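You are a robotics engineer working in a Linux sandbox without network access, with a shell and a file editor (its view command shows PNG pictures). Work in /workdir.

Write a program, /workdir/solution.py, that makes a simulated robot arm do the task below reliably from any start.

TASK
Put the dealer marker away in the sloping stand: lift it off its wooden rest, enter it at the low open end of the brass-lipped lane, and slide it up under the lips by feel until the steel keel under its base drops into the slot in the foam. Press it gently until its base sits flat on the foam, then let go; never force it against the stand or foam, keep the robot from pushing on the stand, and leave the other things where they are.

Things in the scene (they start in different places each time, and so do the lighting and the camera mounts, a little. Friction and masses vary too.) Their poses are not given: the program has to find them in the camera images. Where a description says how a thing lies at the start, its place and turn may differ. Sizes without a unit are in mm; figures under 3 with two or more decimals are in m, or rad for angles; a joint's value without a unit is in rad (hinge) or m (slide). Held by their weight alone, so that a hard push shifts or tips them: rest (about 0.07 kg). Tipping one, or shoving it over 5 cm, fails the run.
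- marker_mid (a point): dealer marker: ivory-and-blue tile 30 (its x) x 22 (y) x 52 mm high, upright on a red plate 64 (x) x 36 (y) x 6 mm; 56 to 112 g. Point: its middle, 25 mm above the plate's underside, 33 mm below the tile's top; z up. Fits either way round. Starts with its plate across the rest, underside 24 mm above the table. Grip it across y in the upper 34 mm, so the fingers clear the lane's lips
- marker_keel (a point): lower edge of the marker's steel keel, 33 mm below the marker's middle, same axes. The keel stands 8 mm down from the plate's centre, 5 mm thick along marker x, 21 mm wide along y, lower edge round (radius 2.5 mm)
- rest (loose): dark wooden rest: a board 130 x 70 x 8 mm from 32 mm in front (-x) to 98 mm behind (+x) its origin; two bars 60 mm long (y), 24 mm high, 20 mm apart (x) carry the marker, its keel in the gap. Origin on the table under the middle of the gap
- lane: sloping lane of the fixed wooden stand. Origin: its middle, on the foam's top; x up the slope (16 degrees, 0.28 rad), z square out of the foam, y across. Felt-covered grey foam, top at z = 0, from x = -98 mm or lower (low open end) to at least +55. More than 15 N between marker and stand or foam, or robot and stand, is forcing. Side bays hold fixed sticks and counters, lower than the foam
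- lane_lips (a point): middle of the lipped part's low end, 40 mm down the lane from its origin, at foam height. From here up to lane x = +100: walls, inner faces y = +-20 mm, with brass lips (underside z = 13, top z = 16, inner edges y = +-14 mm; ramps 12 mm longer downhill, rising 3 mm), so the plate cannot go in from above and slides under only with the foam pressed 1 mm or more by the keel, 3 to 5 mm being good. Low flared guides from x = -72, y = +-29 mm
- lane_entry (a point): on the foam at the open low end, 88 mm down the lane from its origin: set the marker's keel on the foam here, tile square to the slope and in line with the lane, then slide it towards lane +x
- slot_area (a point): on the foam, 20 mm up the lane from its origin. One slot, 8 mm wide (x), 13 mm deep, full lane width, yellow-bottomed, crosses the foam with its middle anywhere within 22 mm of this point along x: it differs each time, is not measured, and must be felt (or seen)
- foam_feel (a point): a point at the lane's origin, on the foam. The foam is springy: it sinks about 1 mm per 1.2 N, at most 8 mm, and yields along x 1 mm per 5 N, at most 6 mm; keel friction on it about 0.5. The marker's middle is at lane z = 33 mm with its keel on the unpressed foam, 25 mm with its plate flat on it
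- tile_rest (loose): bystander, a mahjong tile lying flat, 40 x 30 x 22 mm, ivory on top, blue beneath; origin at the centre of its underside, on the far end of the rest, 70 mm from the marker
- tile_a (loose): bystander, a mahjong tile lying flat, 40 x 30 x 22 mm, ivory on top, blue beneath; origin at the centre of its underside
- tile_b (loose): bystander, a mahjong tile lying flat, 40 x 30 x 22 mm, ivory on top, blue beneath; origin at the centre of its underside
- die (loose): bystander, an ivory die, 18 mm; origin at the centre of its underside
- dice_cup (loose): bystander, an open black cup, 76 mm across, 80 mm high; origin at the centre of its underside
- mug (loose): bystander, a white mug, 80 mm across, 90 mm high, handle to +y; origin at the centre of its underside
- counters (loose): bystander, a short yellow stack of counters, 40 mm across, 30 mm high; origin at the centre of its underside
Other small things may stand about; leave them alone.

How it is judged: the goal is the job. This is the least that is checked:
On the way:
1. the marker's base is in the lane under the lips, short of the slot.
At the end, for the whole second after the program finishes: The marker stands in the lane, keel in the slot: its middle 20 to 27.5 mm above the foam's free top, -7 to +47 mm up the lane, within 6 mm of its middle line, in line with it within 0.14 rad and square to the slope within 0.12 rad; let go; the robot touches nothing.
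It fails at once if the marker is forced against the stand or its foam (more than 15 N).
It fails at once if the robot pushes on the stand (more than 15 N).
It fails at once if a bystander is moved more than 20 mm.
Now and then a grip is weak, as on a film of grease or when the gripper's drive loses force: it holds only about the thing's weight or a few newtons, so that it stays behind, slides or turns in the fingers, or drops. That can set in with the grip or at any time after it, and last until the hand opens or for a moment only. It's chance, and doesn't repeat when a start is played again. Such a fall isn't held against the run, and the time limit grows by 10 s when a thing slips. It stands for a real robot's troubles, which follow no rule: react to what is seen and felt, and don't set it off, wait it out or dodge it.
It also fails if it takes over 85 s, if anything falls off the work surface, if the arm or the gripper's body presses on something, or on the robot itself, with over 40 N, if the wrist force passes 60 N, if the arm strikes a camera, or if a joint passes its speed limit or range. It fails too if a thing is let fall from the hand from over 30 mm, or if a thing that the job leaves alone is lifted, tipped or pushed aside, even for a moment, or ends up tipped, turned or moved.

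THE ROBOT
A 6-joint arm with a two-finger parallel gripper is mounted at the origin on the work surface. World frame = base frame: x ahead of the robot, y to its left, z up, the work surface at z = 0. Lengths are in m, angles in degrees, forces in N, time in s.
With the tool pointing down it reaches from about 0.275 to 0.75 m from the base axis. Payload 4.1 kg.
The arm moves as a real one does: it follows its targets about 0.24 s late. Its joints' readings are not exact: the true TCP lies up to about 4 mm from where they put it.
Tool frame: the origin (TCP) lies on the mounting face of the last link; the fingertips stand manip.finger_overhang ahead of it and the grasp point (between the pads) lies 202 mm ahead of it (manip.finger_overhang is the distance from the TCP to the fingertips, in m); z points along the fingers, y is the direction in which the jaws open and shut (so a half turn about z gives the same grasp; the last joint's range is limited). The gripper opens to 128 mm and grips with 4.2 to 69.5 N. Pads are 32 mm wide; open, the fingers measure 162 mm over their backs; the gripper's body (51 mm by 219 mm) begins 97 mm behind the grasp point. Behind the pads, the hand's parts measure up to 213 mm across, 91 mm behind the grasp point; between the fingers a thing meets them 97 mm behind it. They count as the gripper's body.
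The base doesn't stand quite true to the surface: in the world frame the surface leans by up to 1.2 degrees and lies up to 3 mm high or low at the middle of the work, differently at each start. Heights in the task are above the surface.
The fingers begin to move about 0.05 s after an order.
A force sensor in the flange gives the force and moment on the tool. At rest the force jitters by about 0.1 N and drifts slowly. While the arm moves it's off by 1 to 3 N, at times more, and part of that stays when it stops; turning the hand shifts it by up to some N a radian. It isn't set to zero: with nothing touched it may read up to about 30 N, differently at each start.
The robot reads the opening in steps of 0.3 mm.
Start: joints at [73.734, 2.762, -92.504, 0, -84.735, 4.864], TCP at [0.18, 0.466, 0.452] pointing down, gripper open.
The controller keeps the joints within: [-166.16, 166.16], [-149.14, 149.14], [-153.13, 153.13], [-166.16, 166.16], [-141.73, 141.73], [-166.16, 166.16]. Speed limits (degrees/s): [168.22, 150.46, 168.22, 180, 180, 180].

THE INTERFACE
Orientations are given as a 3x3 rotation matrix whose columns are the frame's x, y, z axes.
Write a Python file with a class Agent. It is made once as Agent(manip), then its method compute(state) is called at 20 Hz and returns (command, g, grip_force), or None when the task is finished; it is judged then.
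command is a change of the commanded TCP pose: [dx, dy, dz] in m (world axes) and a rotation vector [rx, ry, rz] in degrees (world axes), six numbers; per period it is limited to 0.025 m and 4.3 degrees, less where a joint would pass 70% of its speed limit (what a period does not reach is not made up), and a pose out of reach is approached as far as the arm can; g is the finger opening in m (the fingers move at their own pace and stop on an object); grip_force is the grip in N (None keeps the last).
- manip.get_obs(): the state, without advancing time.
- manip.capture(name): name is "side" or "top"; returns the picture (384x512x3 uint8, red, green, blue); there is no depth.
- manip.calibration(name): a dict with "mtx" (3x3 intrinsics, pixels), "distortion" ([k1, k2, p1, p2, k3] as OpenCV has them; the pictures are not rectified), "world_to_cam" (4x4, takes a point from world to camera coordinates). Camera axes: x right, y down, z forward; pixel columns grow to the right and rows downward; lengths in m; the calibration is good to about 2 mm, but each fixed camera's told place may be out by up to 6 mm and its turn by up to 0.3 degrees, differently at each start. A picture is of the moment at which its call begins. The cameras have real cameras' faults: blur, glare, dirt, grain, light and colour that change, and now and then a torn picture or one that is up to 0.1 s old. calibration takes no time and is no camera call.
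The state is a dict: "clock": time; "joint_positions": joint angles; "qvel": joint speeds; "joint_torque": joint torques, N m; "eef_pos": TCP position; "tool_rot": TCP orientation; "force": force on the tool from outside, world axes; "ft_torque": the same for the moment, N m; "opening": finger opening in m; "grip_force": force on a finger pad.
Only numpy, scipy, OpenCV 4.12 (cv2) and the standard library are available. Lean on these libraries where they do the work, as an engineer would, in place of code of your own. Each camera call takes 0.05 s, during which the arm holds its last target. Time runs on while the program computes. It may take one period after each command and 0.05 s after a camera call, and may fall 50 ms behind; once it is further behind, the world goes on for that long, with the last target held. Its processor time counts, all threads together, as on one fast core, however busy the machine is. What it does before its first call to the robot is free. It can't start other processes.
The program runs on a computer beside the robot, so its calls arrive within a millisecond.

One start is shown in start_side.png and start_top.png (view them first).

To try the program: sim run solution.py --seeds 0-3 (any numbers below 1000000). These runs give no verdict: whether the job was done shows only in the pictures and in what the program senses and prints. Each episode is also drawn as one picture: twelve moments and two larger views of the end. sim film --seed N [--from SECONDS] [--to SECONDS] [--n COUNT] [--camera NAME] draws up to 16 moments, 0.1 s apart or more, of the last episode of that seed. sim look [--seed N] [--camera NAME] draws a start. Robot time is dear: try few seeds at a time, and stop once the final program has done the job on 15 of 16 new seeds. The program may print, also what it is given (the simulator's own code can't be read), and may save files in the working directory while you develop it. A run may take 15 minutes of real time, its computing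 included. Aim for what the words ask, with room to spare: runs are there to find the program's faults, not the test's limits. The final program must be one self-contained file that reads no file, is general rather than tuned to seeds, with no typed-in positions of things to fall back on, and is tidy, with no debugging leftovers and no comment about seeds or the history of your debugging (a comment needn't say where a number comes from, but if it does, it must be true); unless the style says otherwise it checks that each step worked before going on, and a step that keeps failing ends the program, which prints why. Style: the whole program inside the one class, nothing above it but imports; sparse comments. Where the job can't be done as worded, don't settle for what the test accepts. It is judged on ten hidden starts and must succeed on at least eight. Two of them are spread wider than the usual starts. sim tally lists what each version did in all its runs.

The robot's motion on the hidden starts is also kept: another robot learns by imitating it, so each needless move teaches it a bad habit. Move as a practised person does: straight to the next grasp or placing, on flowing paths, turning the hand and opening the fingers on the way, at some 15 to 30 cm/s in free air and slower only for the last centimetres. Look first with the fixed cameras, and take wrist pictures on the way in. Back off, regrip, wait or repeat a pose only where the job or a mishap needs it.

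View /workdir/start_side.png

View /workdir/start_top.png

```bash
cd /workdir; ls -la; sim --help; sim run --help; sim look --help; sim film --help; nproc; python3 -c "import cv2,scipy,numpy;print(cv2.__version__,scipy.__version__,numpy.__version__)"; pip list 2>/dev/null
```

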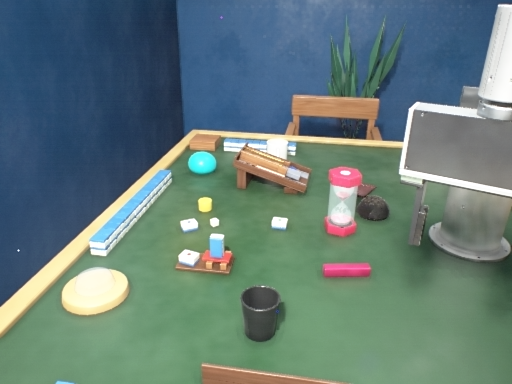

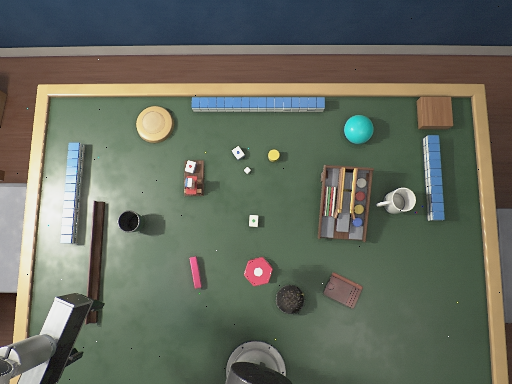

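```text
total 492
drwxr-xr-x  3 agent agent   4096 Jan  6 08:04 .
drwxr-xr-x 23 root  root    4096 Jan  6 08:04 ..
drwxr-xr-x  2 agent agent   4096 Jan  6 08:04 pics
-rw-r--r--  1 agent agent 231977 Jan  1  1970 start_side.png
-rw-r--r--  1 agent agent 257013 Jan  1  1970 start_top.png
usage: sim [-h] {run,look,film,tally} ...

positional arguments:
  {run,look,film,tally}

options:
  -h, --help            show this help message and exit
usage: sim run [-h] [--seeds SEEDS] [--film] program

positional arguments:
  program

options:
  -h, --help     show this help message and exit
  --seeds SEEDS
  --film
usage: sim look [-h] [--seed SEED] [--camera CAMERA]

options:
  -h, --help       show this help message and exit
  --seed SEED
  --camera CAMERA
usage: sim film [-h] [--seed SEED] [--from START] [--to STOP] [--n N]
                [--camera CAMERA]

options:
  -h, --help       show this help message and exit
  --seed SEED
  --from START
  --to STOP
  --n N
  --camera CAMERA
4
4.12.0 1.16.1 2.3.5
```

```bash
cd /workdir; python3 -c "
import cv2,numpy as np
t=cv2.imread('start_top.png');s=cv2.imread('start_side.png')
f=lambda a:cv2.resize(a,(700,700),interpolation=cv2.INTER_CUBIC)
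cv2.imwrite('z.png',np.vstack([np.hstack([f(t[150:250,295:395]),f(t[150:210,165:225])]),np.hstack([f(s[120:220,222:322]),f(s[220:290,170:240])])]))
"; sim look --seed 1; ls pics; sim tally
```

View /workdir/z.png

```text
picture: /workdir/pics/look_1.png
look_1.png
no runs yet
```

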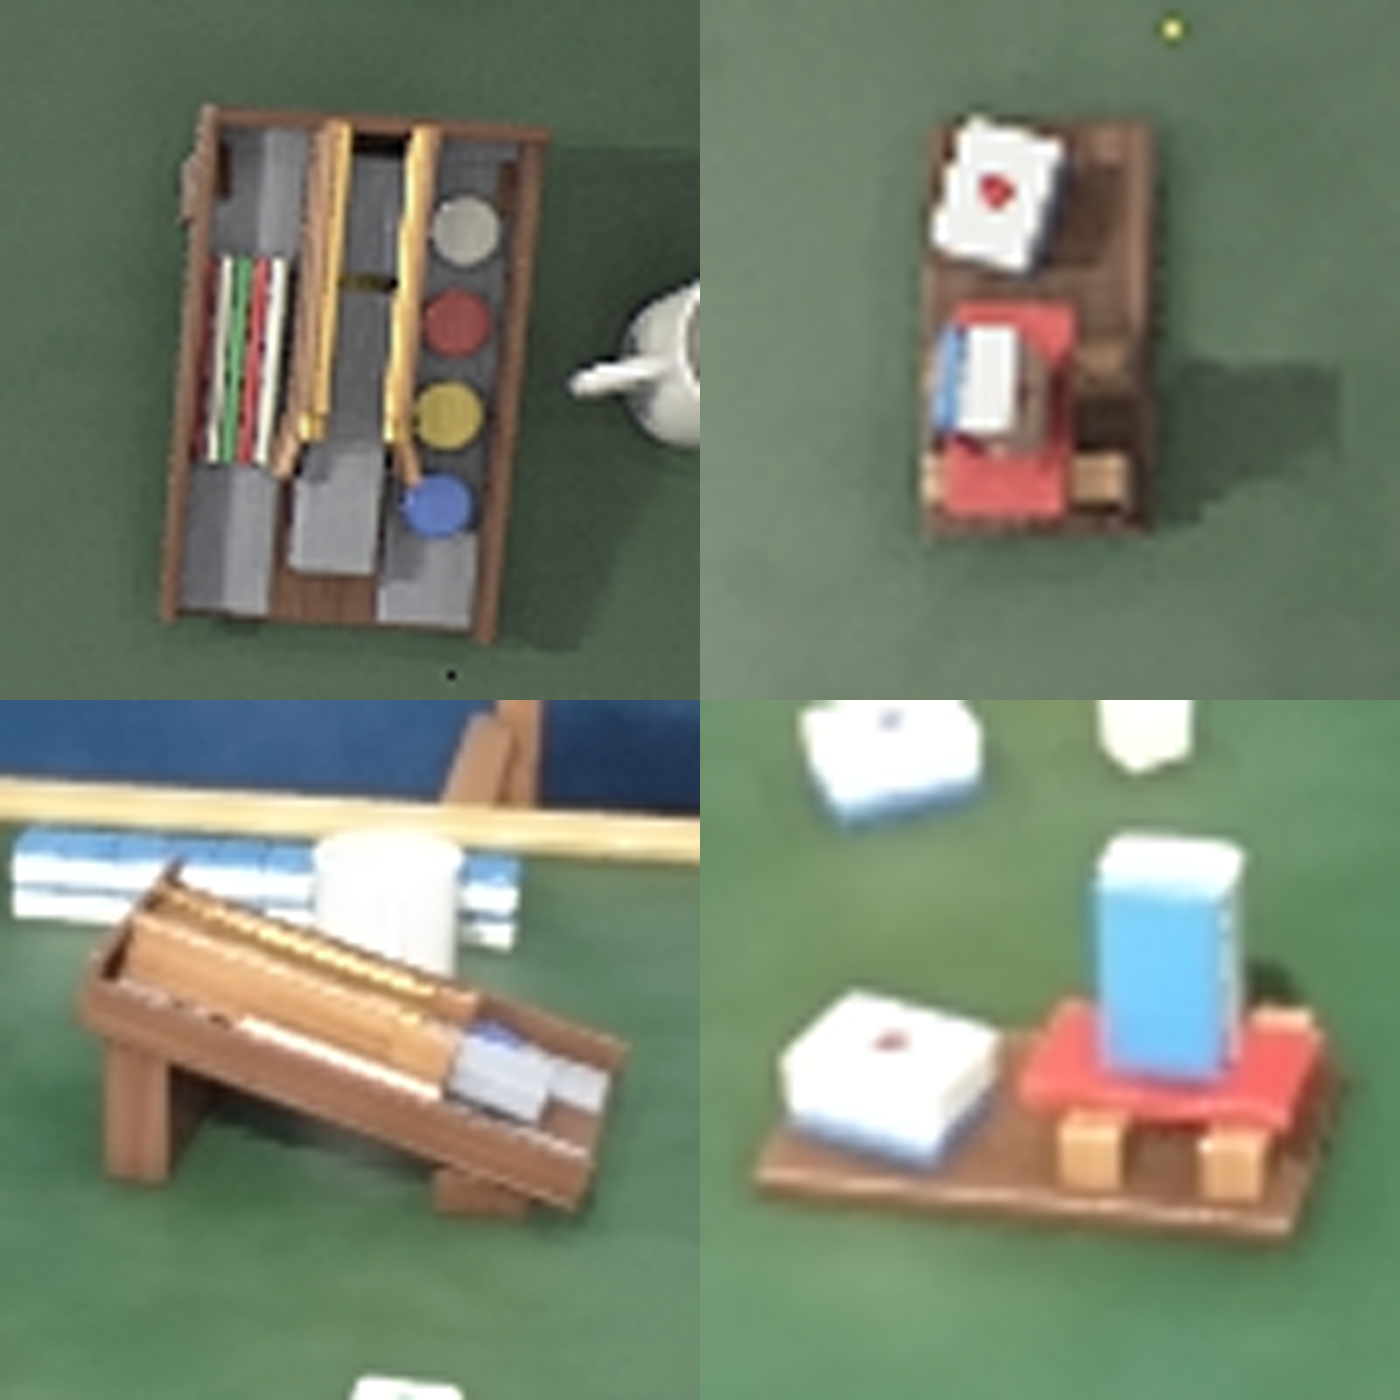

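```bash
cd /workdir; mkdir -p data; cat > cap.py <<'E'
import numpy as np, pickle, os, glob
class Agent:
    def __init__(s,m):
        s.m=m
    def compute(s,st):
        m=s.m
        d={'st':st}
        for c in('top','side'):
            d[c]=[];d[c+'_cal']=m.calibration(c)
        for i in range(4):
            for c in('top','side'): d[c].append(m.capture(c))
        n=len(glob.glob('data/c*.pkl'))
        pickle.dump(d,open('data/c%03d.pkl'%n,'wb'))
        print(n,os.getcwd())
        if n<2: print(st,d['top_cal'],d['side_cal'],m.finger_overhang,[a for a in dir(m) if a[0]!='_'])
        return None
E
time sim run cap.py --seeds 0-1; ls data pics
```

View /workdir/pics/look_1.png

```text
seed 0: ran (1.7 s)
  peaks (forces smoothed over 0.04 s; joint_speed as a share of its limit): {'wrist_N': 0.02, 'joint_speed': 0.0}
  printed:
    1 /workdir
    {'clock': 0.0, 'joint_positions': array([ 7.37337903e+01,  2.76089924e+00, -9.25043267e+01,  4.78511223e-03,
           -8.47369573e+01,  4.86394176e+00]), 'qvel': array([ 0.03655674, -0.00137063, -0.04077801, -0.03038771, -0.03174986,
           -0.00361433]), 'joint_torque': array([-2.70038254e-02, -3.72352783e+01,  3.20940553e+01, -1.41079829e+00,
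            4.44300345e-03,  2.86811576e-03]), 'eef_pos': array([0.18024614, 0.46635535, 0.45179932]), 'tool_rot': array([[ 3.60494864e-01,  9.32761194e-01, -9.05077245e-05],
           [ 9.32761197e-01, -3.60494866e-01, -1.32841297e-05],
           [-4.50184907e-05, -7.96332330e-05, -9.99999996e-01]]), 'force': array([  8.14812332,  15.24427716, -25.5075999 ]), 'ft_torque': array([ 0.36634093, -0.47564265, -0.16608886]), 'grip_force': 0.0, 'opening': 0.12848} {'mtx': array([[370.49066667,   0.        , 255.66533333],
           [  0.        , 370.33066667, 195.948     ],
           [  0.        ,   0.        ,   1.        ]]), 'distortion': array([-7.390e-03, -5.318e-02, -5.800e-04,  2.000e-05,  3.621e-02]), 'world_to_cam': array([[ 0.01098299, -0.9998826 , -0.0106842 , -0.01795418],
           [-0.98931566, -0.00931227, -0.14549163,  0.5877821 ],
           [ 0.14537505,  0.01216798, -0.98930179,  1.25373808],
           [ 0.        ,  0.        ,  0.        ,  1.        ]])} {'mtx': array([[427.624,   0.   , 255.5  ],
           [  0.   , 427.624, 191.5  ],
           [  0.   ,   0.   ,   1.   ]]), 'distortion': array([0., 0., 0., 0., 0.]), 'world_to_cam': array([[-0.98470168, -0.17415319, -0.00576708,  0.57597857],
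           [-0.07114327,  0.43203215, -0.89904775,  0.11519692],
           [ 0.1590636 , -0.88488355, -0.43781261,  1.15375148],
           [ 0.        ,  0.        ,  0.        ,  1.        ]])} 0.2133 ['Unreachable', 'calibration', 'capture', 'finger_overhang', 'get_obs']
seed 1: ran (1.7 s)
  peaks (forces smoothed over 0.04 s; joint_speed as a share of its limit): {'wrist_N': 0.04, 'joint_speed': 0.0}
  printed:
    0 /workdir
    {'clock': 0.0, 'joint_positions': array([ 7.37345417e+01,  2.78300091e+00, -9.25676037e+01,  4.92158145e-03,
           -8.47371497e+01,  4.86451553e+00]), 'qvel': array([-0.01926758,  0.00826482, -0.04893057,  0.00214598,  0.04022674,
            0.04282132]), 'joint_torque': array([-5.64099145e-01, -3.23920752e+01,  3.03308108e+01, -1.46738320e+00,
            7.60606075e-02,  6.83210169e-03]), 'eef_pos': array([0.18018275, 0.46616299, 0.45107644]), 'tool_rot': array([[ 3.60491845e-01,  9.32762225e-01, -5.11095383e-04],
           [ 9.32761105e-01, -3.60492205e-01, -1.44634087e-03],
           [-1.53333803e-03,  4.46641933e-05, -9.99998823e-01]]), 'force': array([  2.15508001, -14.82971307,  -6.58549021]), 'ft_torque': array([-0.15138876,  0.06376521, -0.17627718]), 'grip_force': 0.0, 'opening': 0.12848} {'mtx': array([[370.49066667,   0.        , 255.66533333],
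           [  0.        , 370.33066667, 195.948     ],
           [  0.        ,   0.        ,   1.        ]]), 'distortion': array([-7.390e-03, -5.318e-02, -5.800e-04,  2.000e-05,  3.621e-02]), 'world_to_cam': array([[ 0.01460824, -0.99958589,  0.0247919 , -0.02942949],
           [-0.99090551, -0.01778945, -0.13337845,  0.59072638],
           [ 0.13376426, -0.02261801, -0.99075504,  1.23963585],
           [ 0.        ,  0.        ,  0.        ,  1.        ]])} {'mtx': array([[427.624,   0.   , 255.5  ],
           [  0.   , 427.624, 191.5  ],
           [  0.   ,   0.   ,   1.   ]]), 'distortion': array([0., 0., 0., 0., 0.]), 'world_to_cam': array([[-0.98914704, -0.14621224,  0.01449526,  0.5621552 ],
           [-0.07446025,  0.41378352, -0.90732512,  0.12522272],
           [ 0.12666414, -0.89855728, -0.42017975,  1.16400683],
           [ 0.        ,  0.        ,  0.        ,  1.        ]])} 0.2133 ['Unreachable', 'calibration', 'capture', 'finger_overhang', 'get_obs']
2 run
data:
c000.pkl
c001.pkl

pics:
look_1.png

real	0m8.414s
user	0m0.033s
sys	0m0.017s
```

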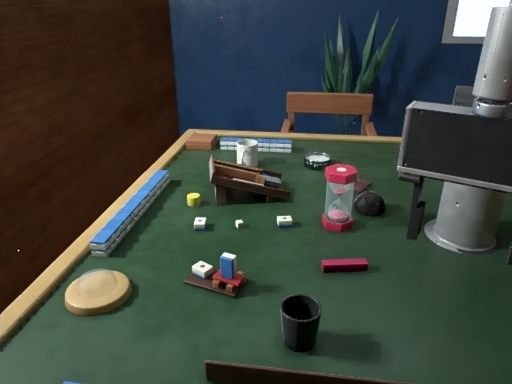

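```bash
cd /workdir; rm data/*; cat > cap.py <<'E'
import numpy as np, pickle
class Agent:
    def __init__(s,m):
        s.m=m
    def compute(s,st):
        m=s.m
        d={'st':st}
        for c in('top','side'):
            d[c]=[];d[c+'_cal']=m.calibration(c)
        for i in range(4):
            for c in('top','side'): d[c].append(m.capture(c))
        n='%08d'%int(abs(d['top_cal']['world_to_cam'][2,3])*1e7)
        pickle.dump(d,open('data/%s.pkl'%n,'wb'))
        print(n)
        return None
E
sim run cap.py --seeds 0-23 > cap.log; python3 - <<'E'
import re,os
t=open('cap.log').read()
for s,n in re.findall(r'seed (\d+):.*?printed:\s+(\d+)',t,re.S): os.rename(f'data/{n}.pkl',f'data/s{int(s):03d}.pkl')
import pickle,cv2,numpy as np
D=[pickle.load(open(f'data/s{i:03d}.pkl','rb')) for i in range(24)]
for c,sl in(('top',np.s_[100:300,110:440]),('side',np.s_[115:335,100:430])):
    cv2.imwrite(c+'s.png',np.vstack([np.hstack([D[r*4+k][c][0][sl][...,::-1] for k in range(4)]) for r in range(6)]))
E
tail -3 cap.log
```

View /workdir/tops.png

View /workdir/sides.png

```text
  printed:
    12330094
24 run
```

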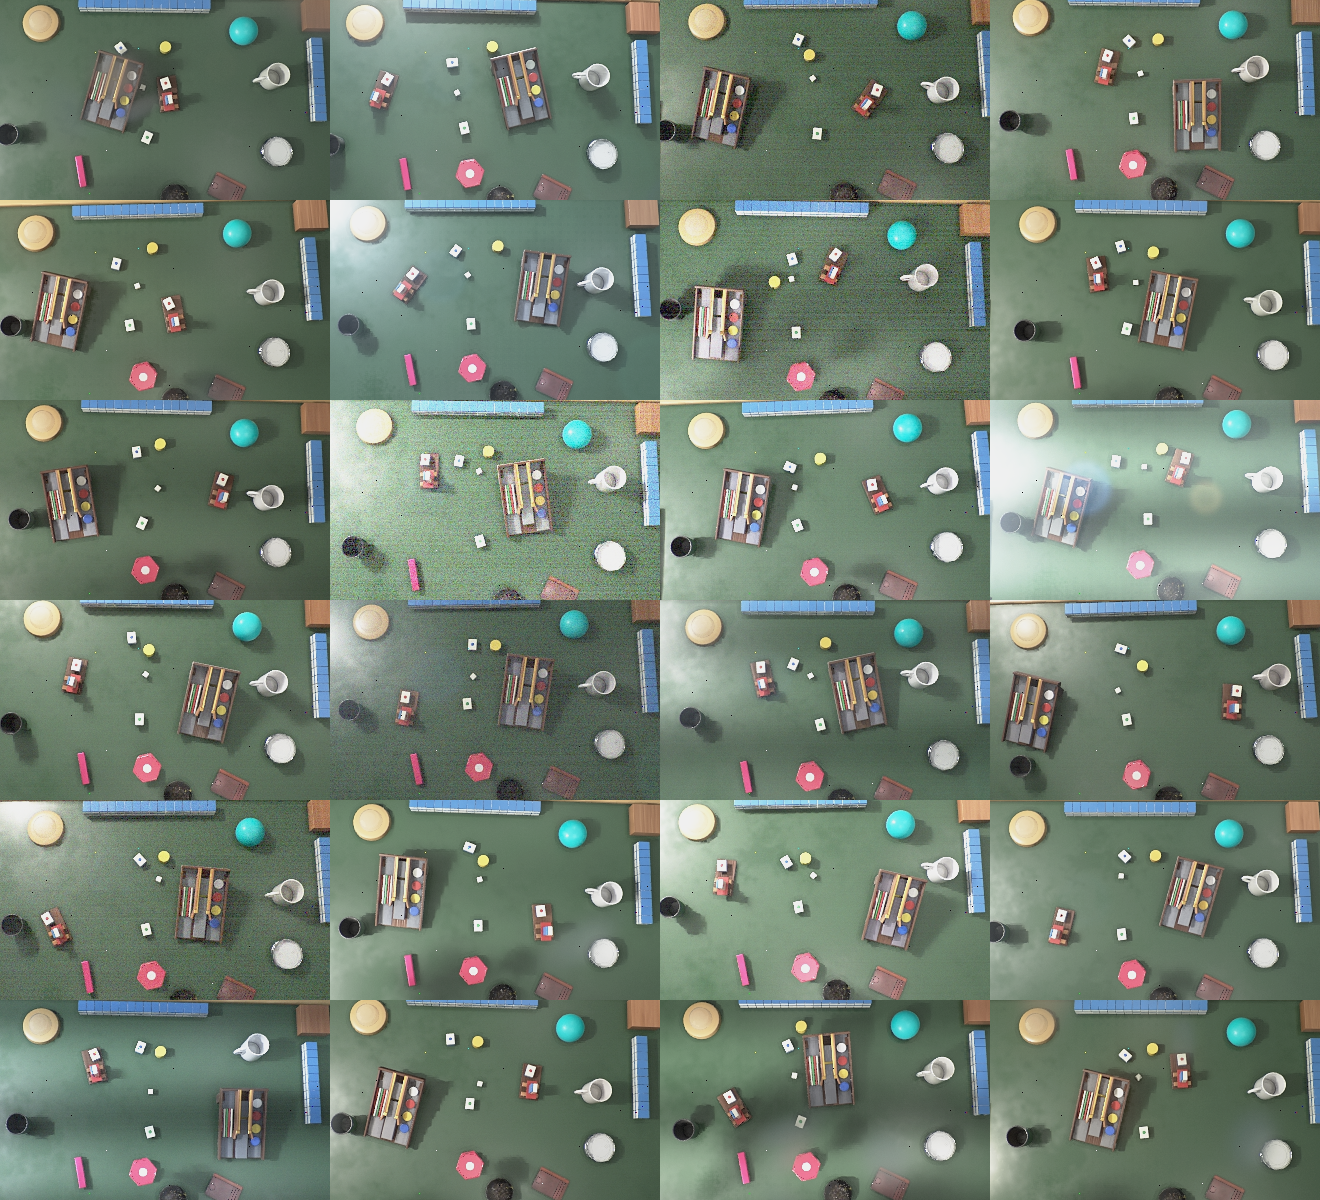

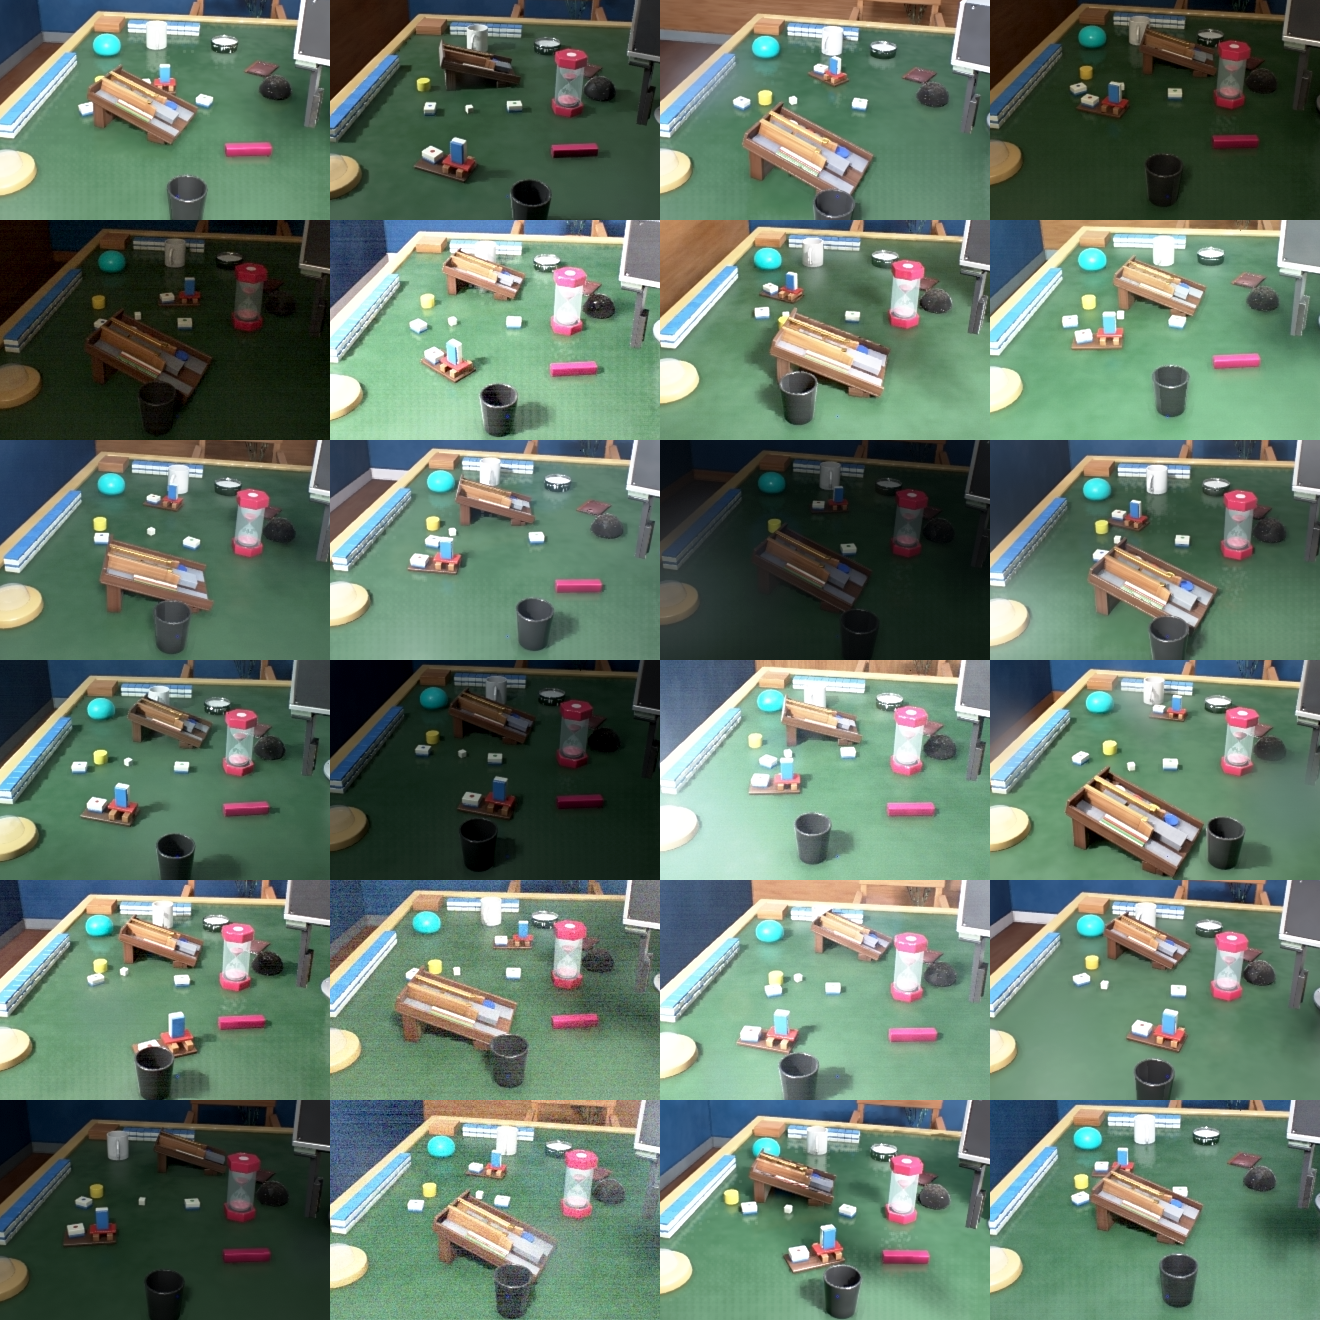

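```bash
cd /workdir; cat > u.py <<'E'
import pickle,cv2,numpy as np
def load(i): return pickle.load(open(f'data/s{i:03d}.pkl','rb'))
def avg(d,c): return np.mean(d[c],0).astype(np.float32)
def zoom(im,x,y,w,h,k):
    z=cv2.resize(im[y:y+h,x:x+w],None,fx=k,fy=k,interpolation=cv2.INTER_CUBIC).clip(0,255).astype(np.uint8)[...,::-1].copy()
    for i in range((x+9)//10*10,x+w,10): cv2.putText(z,str(i),(int((i-x+.5)*k),10),0,.35,(255,255,255)); cv2.line(z,(int((i-x+.5)*k),0),(int((i-x+.5)*k),14),(255,255,255))
    for i in range((y+9)//10*10,y+h,10): cv2.putText(z,str(i),(0,int((i-y+.5)*k)),0,.35,(255,255,255)); cv2.line(z,(0,int((i-y+.5)*k)),(14,int((i-y+.5)*k)),(255,255,255))
    return z
E
python3 - <<'E'
from u import *
a=load(15);b=load(6)
cv2.imwrite('z.png',np.vstack([np.hstack([zoom(avg(a,'side'),165,215,160,120,6),zoom(avg(a,'top'),115,165,80,90,8)]),np.hstack([zoom(avg(b,'side'),190,195,160,120,6),zoom(avg(b,'top'),130,180,80,90,8)])]))
E
```

View /workdir/z.png

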